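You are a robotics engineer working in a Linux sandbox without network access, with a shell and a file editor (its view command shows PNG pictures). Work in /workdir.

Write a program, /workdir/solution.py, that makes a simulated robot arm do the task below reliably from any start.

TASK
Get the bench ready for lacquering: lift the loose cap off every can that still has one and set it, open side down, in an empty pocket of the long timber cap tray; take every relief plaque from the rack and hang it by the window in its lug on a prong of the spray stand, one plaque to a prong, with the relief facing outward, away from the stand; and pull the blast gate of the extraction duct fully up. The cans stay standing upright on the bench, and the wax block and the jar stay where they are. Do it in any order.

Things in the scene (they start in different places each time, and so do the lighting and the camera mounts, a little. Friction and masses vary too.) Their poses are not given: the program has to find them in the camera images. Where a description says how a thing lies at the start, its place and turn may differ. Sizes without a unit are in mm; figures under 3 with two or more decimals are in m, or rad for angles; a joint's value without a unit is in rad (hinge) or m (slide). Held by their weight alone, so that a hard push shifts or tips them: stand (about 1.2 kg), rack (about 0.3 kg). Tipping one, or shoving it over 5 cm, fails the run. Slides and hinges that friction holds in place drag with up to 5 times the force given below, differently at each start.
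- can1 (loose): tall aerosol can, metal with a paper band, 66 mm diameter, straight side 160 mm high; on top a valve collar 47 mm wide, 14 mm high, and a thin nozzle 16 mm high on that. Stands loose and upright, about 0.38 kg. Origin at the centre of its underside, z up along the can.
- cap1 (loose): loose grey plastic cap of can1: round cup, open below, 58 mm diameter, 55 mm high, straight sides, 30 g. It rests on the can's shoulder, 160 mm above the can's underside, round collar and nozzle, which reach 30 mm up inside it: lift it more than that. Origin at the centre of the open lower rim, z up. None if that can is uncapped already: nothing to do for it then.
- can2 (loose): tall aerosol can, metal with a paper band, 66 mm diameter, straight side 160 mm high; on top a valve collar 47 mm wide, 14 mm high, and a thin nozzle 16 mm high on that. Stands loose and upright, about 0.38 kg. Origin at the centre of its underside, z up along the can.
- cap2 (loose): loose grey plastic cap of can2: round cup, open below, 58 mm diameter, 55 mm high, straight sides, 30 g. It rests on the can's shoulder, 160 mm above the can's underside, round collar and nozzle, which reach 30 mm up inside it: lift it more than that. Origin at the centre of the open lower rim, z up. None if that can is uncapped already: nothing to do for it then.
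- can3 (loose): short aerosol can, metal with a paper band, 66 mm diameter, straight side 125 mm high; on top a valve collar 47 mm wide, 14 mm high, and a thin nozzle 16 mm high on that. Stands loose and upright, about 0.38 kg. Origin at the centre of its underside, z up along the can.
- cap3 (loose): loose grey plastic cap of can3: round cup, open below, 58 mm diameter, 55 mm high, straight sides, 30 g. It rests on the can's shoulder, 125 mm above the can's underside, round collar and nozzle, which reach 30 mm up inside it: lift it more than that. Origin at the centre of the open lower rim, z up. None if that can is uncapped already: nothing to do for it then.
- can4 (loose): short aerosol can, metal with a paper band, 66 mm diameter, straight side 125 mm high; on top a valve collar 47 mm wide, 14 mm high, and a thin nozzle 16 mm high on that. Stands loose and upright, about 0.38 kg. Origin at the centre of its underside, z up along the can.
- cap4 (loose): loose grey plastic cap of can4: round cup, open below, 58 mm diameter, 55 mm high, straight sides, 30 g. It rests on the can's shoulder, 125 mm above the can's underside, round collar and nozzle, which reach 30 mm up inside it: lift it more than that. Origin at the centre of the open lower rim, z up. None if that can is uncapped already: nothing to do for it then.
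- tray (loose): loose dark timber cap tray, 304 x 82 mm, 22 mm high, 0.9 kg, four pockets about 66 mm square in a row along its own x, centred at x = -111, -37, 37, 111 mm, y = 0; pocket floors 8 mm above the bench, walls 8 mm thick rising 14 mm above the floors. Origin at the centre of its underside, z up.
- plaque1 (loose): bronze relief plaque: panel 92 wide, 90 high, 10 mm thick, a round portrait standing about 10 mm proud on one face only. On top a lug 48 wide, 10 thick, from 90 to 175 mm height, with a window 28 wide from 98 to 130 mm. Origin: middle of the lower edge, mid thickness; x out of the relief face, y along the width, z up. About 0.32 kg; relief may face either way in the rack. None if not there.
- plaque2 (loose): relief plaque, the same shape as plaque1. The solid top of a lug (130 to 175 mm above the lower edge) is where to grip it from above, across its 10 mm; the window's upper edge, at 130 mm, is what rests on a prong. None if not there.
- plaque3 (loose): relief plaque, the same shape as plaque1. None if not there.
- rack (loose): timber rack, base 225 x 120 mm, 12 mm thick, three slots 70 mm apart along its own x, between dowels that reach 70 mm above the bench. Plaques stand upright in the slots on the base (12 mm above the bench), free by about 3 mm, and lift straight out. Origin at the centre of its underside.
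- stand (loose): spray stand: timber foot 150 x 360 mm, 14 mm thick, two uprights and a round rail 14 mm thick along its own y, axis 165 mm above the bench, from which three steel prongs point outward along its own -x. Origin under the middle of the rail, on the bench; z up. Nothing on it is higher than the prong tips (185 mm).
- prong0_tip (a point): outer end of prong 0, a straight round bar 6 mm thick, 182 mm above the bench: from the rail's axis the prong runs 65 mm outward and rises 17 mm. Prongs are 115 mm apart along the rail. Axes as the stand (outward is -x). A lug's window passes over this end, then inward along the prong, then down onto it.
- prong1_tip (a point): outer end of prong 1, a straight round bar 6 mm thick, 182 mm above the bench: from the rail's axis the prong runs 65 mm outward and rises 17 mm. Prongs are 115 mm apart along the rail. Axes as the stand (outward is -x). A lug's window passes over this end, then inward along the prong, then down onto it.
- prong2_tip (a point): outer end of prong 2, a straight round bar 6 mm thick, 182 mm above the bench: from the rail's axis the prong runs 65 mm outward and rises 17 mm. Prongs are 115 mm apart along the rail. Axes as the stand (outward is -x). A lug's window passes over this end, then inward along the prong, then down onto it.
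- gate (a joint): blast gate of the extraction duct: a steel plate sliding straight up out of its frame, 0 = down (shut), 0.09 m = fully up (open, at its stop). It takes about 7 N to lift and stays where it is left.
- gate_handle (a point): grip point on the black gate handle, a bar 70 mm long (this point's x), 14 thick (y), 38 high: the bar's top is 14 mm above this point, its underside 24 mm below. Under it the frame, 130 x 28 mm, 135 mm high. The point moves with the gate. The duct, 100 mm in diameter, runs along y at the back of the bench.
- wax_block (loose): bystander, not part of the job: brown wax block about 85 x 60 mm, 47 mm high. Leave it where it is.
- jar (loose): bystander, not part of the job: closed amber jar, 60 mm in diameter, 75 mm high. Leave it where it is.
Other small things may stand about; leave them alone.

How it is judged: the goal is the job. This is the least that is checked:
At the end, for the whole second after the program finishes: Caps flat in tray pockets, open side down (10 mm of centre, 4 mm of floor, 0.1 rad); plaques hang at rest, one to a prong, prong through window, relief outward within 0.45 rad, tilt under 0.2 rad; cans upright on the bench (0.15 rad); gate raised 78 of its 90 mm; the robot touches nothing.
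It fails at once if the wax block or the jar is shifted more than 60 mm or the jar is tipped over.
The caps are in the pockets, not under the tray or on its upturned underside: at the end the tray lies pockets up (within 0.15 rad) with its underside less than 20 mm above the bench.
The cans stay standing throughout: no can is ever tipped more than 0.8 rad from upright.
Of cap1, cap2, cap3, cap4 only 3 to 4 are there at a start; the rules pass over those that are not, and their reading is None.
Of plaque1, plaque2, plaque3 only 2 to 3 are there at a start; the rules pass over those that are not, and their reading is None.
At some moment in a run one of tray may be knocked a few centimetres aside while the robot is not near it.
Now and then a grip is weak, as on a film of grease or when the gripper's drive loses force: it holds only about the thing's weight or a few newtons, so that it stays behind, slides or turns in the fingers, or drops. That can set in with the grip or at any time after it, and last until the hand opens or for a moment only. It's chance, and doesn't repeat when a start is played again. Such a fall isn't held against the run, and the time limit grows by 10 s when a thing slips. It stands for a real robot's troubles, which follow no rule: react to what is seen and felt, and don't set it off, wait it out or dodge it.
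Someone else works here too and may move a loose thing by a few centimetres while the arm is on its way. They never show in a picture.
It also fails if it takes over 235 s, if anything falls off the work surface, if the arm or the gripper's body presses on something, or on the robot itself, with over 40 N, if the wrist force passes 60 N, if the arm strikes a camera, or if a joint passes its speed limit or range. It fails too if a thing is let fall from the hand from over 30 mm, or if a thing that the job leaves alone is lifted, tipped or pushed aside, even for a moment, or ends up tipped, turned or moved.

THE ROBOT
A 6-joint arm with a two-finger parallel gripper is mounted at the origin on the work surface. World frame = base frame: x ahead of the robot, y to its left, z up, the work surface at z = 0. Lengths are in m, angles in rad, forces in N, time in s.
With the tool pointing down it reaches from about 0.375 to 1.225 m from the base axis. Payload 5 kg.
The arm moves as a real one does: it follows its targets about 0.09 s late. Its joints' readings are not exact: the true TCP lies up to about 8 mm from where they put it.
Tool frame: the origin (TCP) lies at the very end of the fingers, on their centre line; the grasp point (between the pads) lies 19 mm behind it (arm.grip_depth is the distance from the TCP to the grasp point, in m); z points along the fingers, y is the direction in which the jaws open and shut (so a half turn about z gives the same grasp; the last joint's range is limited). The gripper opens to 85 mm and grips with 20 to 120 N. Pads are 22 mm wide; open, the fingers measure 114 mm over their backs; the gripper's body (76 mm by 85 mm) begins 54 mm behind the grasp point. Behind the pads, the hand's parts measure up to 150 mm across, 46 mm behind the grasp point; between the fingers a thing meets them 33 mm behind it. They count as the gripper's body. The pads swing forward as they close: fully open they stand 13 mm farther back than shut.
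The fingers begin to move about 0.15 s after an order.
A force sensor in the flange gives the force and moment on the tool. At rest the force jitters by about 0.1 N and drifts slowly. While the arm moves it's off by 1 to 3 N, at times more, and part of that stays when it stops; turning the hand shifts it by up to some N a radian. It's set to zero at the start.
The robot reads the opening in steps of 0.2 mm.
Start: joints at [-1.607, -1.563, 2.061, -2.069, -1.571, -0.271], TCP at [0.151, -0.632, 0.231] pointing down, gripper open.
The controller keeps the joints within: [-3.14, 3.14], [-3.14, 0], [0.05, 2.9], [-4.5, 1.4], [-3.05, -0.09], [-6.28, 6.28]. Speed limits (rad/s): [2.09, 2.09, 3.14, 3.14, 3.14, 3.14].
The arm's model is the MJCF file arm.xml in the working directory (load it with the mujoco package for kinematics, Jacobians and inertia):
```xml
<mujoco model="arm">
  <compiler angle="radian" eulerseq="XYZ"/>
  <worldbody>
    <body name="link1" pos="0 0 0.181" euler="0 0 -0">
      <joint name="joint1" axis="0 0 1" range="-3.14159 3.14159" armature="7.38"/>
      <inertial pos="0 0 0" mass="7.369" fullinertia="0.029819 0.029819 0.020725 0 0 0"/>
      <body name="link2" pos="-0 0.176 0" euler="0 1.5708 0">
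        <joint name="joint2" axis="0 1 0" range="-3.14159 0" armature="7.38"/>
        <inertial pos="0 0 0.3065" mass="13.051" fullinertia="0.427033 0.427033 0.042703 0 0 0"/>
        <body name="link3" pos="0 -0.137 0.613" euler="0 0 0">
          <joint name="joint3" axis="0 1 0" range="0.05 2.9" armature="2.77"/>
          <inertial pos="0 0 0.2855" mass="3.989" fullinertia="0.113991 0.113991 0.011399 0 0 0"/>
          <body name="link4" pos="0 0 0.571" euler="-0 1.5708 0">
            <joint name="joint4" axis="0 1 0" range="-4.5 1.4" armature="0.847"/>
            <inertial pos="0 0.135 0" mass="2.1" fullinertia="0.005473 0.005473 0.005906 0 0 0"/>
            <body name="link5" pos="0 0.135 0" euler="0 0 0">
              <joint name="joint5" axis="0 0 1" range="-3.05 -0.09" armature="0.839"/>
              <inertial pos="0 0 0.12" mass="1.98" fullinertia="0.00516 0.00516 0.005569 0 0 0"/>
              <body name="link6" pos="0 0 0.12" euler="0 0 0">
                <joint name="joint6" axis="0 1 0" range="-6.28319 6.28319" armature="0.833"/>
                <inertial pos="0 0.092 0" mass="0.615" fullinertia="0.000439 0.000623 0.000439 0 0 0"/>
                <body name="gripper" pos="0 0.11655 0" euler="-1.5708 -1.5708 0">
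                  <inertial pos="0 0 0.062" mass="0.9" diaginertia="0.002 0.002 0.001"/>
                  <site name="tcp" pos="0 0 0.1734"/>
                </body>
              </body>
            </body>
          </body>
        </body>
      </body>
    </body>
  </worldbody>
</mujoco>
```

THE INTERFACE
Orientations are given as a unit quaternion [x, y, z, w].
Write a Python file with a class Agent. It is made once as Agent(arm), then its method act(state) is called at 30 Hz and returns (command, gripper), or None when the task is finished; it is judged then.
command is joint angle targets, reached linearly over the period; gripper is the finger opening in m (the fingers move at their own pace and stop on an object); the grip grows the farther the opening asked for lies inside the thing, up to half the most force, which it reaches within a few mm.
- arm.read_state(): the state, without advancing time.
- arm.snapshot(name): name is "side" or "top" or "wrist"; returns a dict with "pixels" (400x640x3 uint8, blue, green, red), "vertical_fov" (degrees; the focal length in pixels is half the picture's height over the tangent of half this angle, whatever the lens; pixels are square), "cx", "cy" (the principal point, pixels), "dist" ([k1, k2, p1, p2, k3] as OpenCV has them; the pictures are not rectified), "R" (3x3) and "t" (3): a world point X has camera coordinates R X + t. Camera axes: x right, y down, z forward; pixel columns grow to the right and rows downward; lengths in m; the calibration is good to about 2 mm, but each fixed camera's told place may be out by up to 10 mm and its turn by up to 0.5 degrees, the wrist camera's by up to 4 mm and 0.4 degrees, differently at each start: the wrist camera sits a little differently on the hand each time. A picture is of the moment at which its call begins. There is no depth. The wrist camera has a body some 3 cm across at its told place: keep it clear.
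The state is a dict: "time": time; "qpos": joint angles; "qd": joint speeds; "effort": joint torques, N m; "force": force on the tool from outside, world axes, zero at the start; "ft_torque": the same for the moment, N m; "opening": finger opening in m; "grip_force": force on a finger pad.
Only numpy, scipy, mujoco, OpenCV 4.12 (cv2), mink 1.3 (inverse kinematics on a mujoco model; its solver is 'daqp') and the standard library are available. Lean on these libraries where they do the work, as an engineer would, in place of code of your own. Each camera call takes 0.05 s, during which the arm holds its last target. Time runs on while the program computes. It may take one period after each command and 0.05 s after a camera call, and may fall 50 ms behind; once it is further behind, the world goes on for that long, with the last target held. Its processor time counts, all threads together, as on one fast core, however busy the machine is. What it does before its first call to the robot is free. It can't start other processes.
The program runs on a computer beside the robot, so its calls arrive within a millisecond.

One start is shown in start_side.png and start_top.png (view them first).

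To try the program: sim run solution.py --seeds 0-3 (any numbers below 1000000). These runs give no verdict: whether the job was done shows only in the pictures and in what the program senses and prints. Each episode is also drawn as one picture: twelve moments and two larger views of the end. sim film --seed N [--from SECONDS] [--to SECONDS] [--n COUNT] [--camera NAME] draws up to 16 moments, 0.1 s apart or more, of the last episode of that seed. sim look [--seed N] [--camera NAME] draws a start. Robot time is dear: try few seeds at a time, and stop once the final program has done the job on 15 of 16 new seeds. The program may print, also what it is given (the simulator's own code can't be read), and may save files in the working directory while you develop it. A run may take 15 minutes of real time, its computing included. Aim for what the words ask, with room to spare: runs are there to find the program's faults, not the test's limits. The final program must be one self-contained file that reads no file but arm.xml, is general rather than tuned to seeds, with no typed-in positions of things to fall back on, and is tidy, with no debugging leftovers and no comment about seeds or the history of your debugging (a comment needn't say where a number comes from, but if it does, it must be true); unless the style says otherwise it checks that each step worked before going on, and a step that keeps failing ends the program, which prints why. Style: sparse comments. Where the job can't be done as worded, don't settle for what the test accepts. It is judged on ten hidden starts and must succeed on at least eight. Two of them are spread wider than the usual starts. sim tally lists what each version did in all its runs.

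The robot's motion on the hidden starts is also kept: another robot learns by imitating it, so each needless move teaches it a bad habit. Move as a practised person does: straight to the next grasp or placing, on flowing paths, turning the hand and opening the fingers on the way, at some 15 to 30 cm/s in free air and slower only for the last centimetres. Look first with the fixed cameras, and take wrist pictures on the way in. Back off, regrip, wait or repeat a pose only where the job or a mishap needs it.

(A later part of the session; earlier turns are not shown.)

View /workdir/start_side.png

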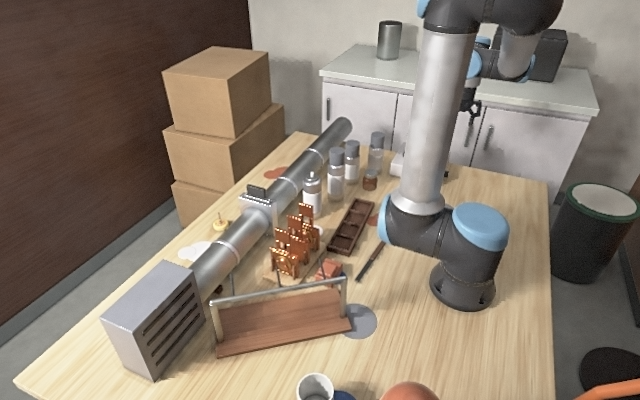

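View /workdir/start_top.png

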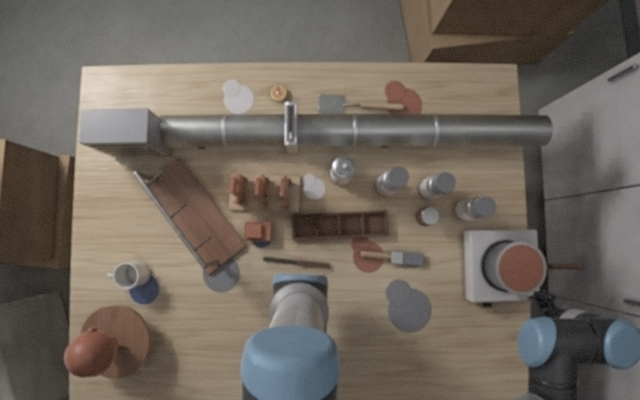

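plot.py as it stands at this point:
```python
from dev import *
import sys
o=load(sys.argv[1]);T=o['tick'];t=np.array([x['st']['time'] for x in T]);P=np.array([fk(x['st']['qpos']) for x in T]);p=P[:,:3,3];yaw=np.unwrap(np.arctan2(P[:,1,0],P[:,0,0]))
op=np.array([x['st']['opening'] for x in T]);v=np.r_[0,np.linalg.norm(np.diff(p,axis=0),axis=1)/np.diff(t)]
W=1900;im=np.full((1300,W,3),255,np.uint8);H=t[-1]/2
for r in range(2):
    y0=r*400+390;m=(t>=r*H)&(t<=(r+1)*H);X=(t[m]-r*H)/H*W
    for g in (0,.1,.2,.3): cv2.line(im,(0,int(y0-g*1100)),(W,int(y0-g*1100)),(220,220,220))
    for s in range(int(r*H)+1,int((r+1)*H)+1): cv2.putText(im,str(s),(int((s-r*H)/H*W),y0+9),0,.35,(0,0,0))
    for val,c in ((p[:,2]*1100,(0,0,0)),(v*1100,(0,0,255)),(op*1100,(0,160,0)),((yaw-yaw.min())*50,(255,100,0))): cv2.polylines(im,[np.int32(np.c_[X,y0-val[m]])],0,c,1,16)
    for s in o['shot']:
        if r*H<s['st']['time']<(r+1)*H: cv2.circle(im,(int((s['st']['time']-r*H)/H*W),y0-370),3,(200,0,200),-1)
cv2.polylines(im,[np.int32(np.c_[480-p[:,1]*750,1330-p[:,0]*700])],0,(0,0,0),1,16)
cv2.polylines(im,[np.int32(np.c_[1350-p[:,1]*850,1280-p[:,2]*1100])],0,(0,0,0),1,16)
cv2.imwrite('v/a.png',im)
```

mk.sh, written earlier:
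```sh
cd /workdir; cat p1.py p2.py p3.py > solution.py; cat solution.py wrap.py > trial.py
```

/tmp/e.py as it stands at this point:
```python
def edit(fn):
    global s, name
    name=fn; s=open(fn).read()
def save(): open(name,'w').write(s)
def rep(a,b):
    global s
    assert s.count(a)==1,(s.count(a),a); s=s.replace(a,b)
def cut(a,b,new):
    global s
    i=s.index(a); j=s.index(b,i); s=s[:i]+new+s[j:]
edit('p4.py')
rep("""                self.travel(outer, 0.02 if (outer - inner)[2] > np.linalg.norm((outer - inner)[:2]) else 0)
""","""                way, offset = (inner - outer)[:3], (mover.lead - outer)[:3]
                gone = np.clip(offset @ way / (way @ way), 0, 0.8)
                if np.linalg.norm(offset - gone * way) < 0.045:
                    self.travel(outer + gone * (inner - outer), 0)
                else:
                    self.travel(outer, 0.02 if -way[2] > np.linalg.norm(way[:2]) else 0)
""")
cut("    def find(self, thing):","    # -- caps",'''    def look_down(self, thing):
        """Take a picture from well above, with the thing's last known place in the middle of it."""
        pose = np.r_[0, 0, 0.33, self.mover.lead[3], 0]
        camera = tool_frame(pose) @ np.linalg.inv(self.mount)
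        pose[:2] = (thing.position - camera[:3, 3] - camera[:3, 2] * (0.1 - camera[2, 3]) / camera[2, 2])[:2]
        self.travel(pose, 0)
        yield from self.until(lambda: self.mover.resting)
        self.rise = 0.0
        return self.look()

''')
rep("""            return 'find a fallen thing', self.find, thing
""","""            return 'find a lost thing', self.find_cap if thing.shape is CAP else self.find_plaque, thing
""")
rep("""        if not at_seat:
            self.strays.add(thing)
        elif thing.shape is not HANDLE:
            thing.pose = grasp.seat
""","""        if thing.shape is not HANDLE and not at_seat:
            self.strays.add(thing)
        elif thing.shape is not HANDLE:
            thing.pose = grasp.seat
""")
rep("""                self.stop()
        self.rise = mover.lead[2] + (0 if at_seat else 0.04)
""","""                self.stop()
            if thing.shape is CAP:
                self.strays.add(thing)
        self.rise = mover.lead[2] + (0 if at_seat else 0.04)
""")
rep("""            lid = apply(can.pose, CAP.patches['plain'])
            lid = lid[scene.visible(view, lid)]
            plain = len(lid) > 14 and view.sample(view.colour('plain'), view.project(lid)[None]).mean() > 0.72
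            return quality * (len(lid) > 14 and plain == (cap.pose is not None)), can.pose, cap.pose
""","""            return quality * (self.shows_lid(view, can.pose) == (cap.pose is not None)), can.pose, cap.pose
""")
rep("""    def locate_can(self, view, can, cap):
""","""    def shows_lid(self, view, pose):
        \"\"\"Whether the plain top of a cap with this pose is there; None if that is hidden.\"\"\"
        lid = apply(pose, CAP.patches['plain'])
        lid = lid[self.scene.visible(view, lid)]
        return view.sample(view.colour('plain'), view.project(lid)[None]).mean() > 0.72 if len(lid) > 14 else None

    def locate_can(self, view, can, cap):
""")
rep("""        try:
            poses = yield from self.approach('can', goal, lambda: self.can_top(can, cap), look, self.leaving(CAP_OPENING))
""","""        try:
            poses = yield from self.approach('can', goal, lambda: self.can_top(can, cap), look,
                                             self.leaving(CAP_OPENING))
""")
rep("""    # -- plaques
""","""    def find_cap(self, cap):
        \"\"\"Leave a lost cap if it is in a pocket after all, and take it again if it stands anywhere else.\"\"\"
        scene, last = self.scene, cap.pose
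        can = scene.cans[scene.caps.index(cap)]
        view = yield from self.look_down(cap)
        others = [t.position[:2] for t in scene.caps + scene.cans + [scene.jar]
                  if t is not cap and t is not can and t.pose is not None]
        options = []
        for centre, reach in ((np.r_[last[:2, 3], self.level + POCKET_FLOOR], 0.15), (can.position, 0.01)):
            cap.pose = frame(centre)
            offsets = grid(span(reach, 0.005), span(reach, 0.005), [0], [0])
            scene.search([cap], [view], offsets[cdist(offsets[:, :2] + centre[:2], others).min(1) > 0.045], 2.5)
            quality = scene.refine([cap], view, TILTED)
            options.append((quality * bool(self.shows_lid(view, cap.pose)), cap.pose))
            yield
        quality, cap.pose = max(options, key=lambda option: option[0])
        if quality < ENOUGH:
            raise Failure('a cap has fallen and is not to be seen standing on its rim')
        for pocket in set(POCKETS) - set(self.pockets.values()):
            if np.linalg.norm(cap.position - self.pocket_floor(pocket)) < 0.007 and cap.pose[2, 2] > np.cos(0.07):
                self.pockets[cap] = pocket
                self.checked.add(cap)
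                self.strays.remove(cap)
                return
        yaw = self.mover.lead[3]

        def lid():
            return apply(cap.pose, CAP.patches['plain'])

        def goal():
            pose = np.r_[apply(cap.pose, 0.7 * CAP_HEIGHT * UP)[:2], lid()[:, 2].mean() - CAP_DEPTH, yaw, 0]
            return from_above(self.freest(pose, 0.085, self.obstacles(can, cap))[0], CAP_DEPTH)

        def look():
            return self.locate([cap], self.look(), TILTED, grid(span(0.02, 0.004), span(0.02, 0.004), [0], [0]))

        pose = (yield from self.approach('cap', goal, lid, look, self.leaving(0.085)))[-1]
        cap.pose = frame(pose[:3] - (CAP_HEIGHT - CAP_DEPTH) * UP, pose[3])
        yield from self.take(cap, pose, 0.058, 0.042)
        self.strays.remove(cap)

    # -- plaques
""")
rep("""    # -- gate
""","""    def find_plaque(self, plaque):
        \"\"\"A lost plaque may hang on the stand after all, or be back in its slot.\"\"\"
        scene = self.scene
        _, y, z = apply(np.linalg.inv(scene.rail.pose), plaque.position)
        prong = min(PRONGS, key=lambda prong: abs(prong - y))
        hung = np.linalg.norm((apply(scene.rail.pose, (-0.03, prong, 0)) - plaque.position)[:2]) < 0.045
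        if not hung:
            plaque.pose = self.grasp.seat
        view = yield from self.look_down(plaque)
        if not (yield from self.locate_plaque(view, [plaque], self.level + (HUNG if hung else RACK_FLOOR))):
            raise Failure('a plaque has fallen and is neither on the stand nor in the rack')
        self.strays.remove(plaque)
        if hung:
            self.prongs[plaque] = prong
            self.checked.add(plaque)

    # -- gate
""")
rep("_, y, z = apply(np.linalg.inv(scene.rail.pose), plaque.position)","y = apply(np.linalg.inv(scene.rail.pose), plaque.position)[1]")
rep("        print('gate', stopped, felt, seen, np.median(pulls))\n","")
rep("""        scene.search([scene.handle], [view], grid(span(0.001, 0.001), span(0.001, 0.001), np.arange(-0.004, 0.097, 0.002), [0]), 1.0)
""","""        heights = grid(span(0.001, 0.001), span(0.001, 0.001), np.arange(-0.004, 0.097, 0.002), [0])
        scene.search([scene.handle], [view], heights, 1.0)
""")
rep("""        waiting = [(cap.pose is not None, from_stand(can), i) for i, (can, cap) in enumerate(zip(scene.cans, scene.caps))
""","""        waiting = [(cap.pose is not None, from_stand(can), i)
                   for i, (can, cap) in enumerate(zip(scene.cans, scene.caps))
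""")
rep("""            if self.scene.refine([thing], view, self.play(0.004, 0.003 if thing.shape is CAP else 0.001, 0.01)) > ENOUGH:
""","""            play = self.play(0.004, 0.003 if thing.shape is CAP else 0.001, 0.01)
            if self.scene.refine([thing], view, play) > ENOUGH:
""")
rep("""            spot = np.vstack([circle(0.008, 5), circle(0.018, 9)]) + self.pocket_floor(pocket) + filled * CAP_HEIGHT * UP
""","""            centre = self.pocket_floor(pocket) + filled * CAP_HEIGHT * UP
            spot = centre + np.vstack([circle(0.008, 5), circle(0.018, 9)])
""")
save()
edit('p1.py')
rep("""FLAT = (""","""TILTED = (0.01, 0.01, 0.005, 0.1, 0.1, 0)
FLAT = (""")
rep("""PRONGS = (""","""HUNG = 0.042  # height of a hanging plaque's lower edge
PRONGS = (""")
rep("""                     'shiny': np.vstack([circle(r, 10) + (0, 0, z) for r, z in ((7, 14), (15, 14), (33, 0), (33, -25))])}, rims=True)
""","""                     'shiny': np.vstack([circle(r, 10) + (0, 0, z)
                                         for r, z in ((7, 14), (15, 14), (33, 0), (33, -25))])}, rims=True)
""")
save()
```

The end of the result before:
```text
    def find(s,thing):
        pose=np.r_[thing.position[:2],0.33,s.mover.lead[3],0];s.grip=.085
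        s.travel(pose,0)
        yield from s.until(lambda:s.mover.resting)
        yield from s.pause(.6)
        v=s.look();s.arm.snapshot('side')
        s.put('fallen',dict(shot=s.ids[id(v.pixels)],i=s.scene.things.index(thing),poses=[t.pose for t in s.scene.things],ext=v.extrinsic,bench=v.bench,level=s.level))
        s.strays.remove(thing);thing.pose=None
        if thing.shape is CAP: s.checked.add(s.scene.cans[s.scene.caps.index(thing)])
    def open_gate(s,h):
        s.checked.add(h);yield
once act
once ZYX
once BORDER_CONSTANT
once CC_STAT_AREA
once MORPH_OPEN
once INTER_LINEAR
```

```bash
cd /workdir && cat > inj.py <<'EOF'

_A2=Agent
class Agent(_A2):
    done=set()
    def once(s,k):
        if k in s.done: return False
        s.done.add(k);print('inject',k);return True
    def in_pocket(s,cap):
        r=yield from super().in_pocket(cap)
        return r and not (len(s.pockets)==2 and s.once('pocket'))
    def on_stand(s,p):
        r=yield from super().on_stand(p)
        return r and not (len(s.prongs)==2 and p not in s.reversed and s.once('stand'))
    def relief_side(s,v,p):
        r=super().relief_side(v,p)
        return -r if s.once('reverse') else r
    def act(s,st):
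        if s.load and s.load.shape is CAP and len(s.pockets)==2 and s.tool[2,3]>s.grasp.pose[2]+0.002 and s.once('let go'):
            s.open_until=st['time']+.35
        r=super().act(st)
        if r is not None and getattr(s,'open_until',0)>st['time']:
            s.forced=True
            return r[0],.075
        return r
    def empty(s):
        return super().empty()
EOF
cat trial.py inj.py > trial2.py; sim run trial2.py --seeds 16-17
```

```text
seed 16: ran (62.38 s, 2.21 s of it while the program computed)
  peaks (forces smoothed over 0.04 s; joint_speed as a share of its limit): {'wrist_N': 18.5, 'joint_speed': 0.61}; upsets: ['tray was moved 20 mm at 5.2 s']
  printed:
    log 7c3f
     16.27 inject pocket
     16.27 Trying to take a cap: the last thing is not where it was put
     20.07 inject let go
     20.36 Trying to set a cap in the tray: it slipped from the fingers
     37.09 inject reverse
     42.99 Trying to take a plaque: the last plaque faces the stand
     60.02 inject stand
     60.02 Trying to take a plaque: the last thing is not where it was put
     61.08 Stopped: a plaque has fallen and is neither on the stand nor in the rack
seed 17: ran (67.54 s, 2.29 s of it while the program computed)
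  peaks (forces smoothed over 0.04 s; joint_speed as a share of its limit): {'wrist_N': 22.98, 'joint_speed': 0.59}; upsets: ['tray knocked at 18.0 s']
  printed:
    log d8fc
     17.06 inject pocket
     17.06 Trying to take a cap: the last thing is not where it was put
     20.69 inject let go
     20.98 Trying to set a cap in the tray: it slipped from the fingers
     38.01 inject reverse
     42.02 Trying to take a plaque: the last plaque faces the stand
     58.36 inject stand
     58.36 Trying to open the gate: the last thing is not where it was put
     66.24 Done
seed 16 drawn, picture: /workdir/pics/film_84_16.png
seed 17 drawn, picture: /workdir/pics/film_84_17.png
2 run
```

View /workdir/pics/film_84_16.png

```bash
cd /workdir && python show.py 7c3f f 58 62; python show.py d8fc f 57 61; python show.py 7c3f i 60.3 62
```

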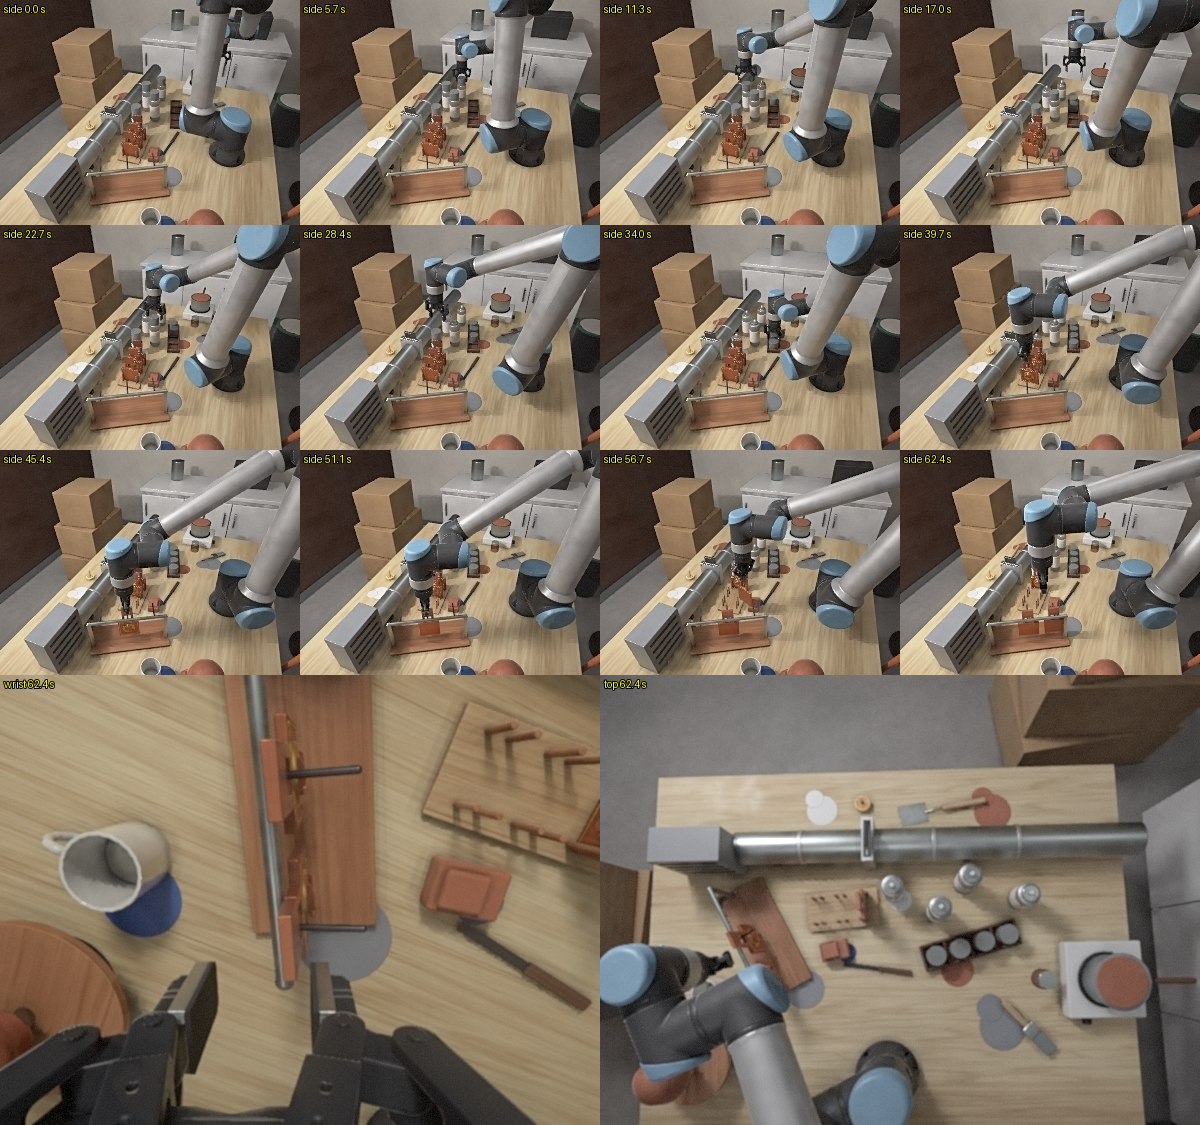

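```text
60 t=59.91 [310. 330. 231.] 0.48
     PLAQUE 9 [306.7 335.6  46.1] -1.082 q0.64 d [-0.2  1.6 -0. ] 
61 t=60.83 [336. 359. 328.] 0.40
     PLAQUE 9 [308.5 334.9  45.6] -1.065 q0.35 d [ 1.6  0.9 -0. ] 
     PLAQUE 9 [345.7 350.9  45.7] -0.937 q0.31 d [-0.5  1.4 -0. ] 
     PLAQUE 9 [355.8 338.8  46.1] -0.989 q0.33 d [ 0.5  1.2 -0.1] [-0.05  0.07]
     PLAQUE 9 [340.1 357.5  45.8] -0.973 q0.38 d [ 0.5 -0.8 -0.1] [ 0.05 -0.06]
     PLAQUE 9 [353.8 339.8  46. ] -0.970 q0.32 d [0.1 0.3 0. ] [-0.03  0.04]
     PLAQUE 9 [342.4 350.8  45.6] -0.874 q0.39 d [-0.7  0.4  0. ] [ 0.03 -0.04]
57 t=58.24 [328. 287. 231.] -2.47
     PLAQUE 9 [326.6 284.9  45.6] -0.897 q0.68 d [ 1.  -3.2  0. ] 
58 t=59.16 [300. 256. 328.] -2.57
     PLAQUE 9 [321.  292.5  45.4] -0.886 q0.38 d [-2.7  2.   0. ] 
     PLAQUE 9 [318.1 296.4  45.4] -0.732 q0.43 d [-1.   0.7 -0. ] 
     PLAQUE 9 [327.3 289.1  45.3] -0.797 q0.60 d [ 0.   0.8 -0.1] [-0.06  0.05]
     PLAQUE 9 [314.2 305.4  45.7] -0.694 q0.41 d [-0.9  0.7  0.1] [ 0.07 -0.06]
     PLAQUE 9 [324.3 291.6  45.4] -0.784 q0.60 d [ 0.4  0.3 -0. ] [-0.04  0.03]
     PLAQUE 9 [320.7 299.   45.3] -0.679 q0.46 d [-0.7 -0.   0. ] [ 0.03 -0.03]
59 t=60.98 [609.  54. 261.] -3.10
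     FRAME 15 [685.1   3.   -0. ] -0.002 q0.17 d [ 0.1 -2.  -0. ] 
     FRAME 15 [703.   -4.8   0.3] -0.001 q0.74 d [-0.   0.2  0.3] 
     HANDLE 16 [702.   -5.8 170.3] -0.001 q0.00 d [0. 0. 0.]
```

```bash
cd /workdir && cat ed.py | head -12; cat > /tmp/e.py <<'EOF'
exec(open('/workdir/ed.py').read().split("edit('p4.py')")[0])
edit('p4.py')
rep('''    def look_down(self, thing):
        """Take a picture from well above, with the thing's last known place in the middle of it."""
''','''    def look_down(self, place):
        """Take a picture from well above, with this place in the middle of it."""
''')
rep("pose[:2] = (thing.position - camera","pose[:2] = (place - camera")
rep("self.look_down(cap)","self.look_down(cap.position)")
rep("""        view = yield from self.look_down(plaque)
        if not (yield from self.locate_plaque(view, [plaque], self.level + (HUNG if hung else RACK_FLOOR))):
            raise Failure('a plaque has fallen and is neither on the stand nor in the rack')
""","""        view = yield from self.look_down(apply(plaque.pose, (0.09, 0, 0)))
        found = yield from self.locate_plaque(view, [plaque], self.level + (HUNG if hung else RACK_FLOOR))
        if not (hung and (yield from self.on_stand(plaque)) or found):
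            raise Failure('a plaque has fallen and is neither on the stand nor in the rack')
""")
rep("if not (hung and (yield from self.on_stand(plaque)) or found):","if not ((hung and (yield from self.on_stand(plaque))) or found):")
save()
EOF
python /tmp/e.py && sh mk.sh; python plot.py d8fc
```

View /workdir/v/a.png

```text
def edit(fn):
    global s, name
    name=fn; s=open(fn).read()
def save(): open(name,'w').write(s)
def rep(a,b):
    global s
    assert s.count(a)==1,(s.count(a),a); s=s.replace(a,b)
def cut(a,b,new):
    global s
```

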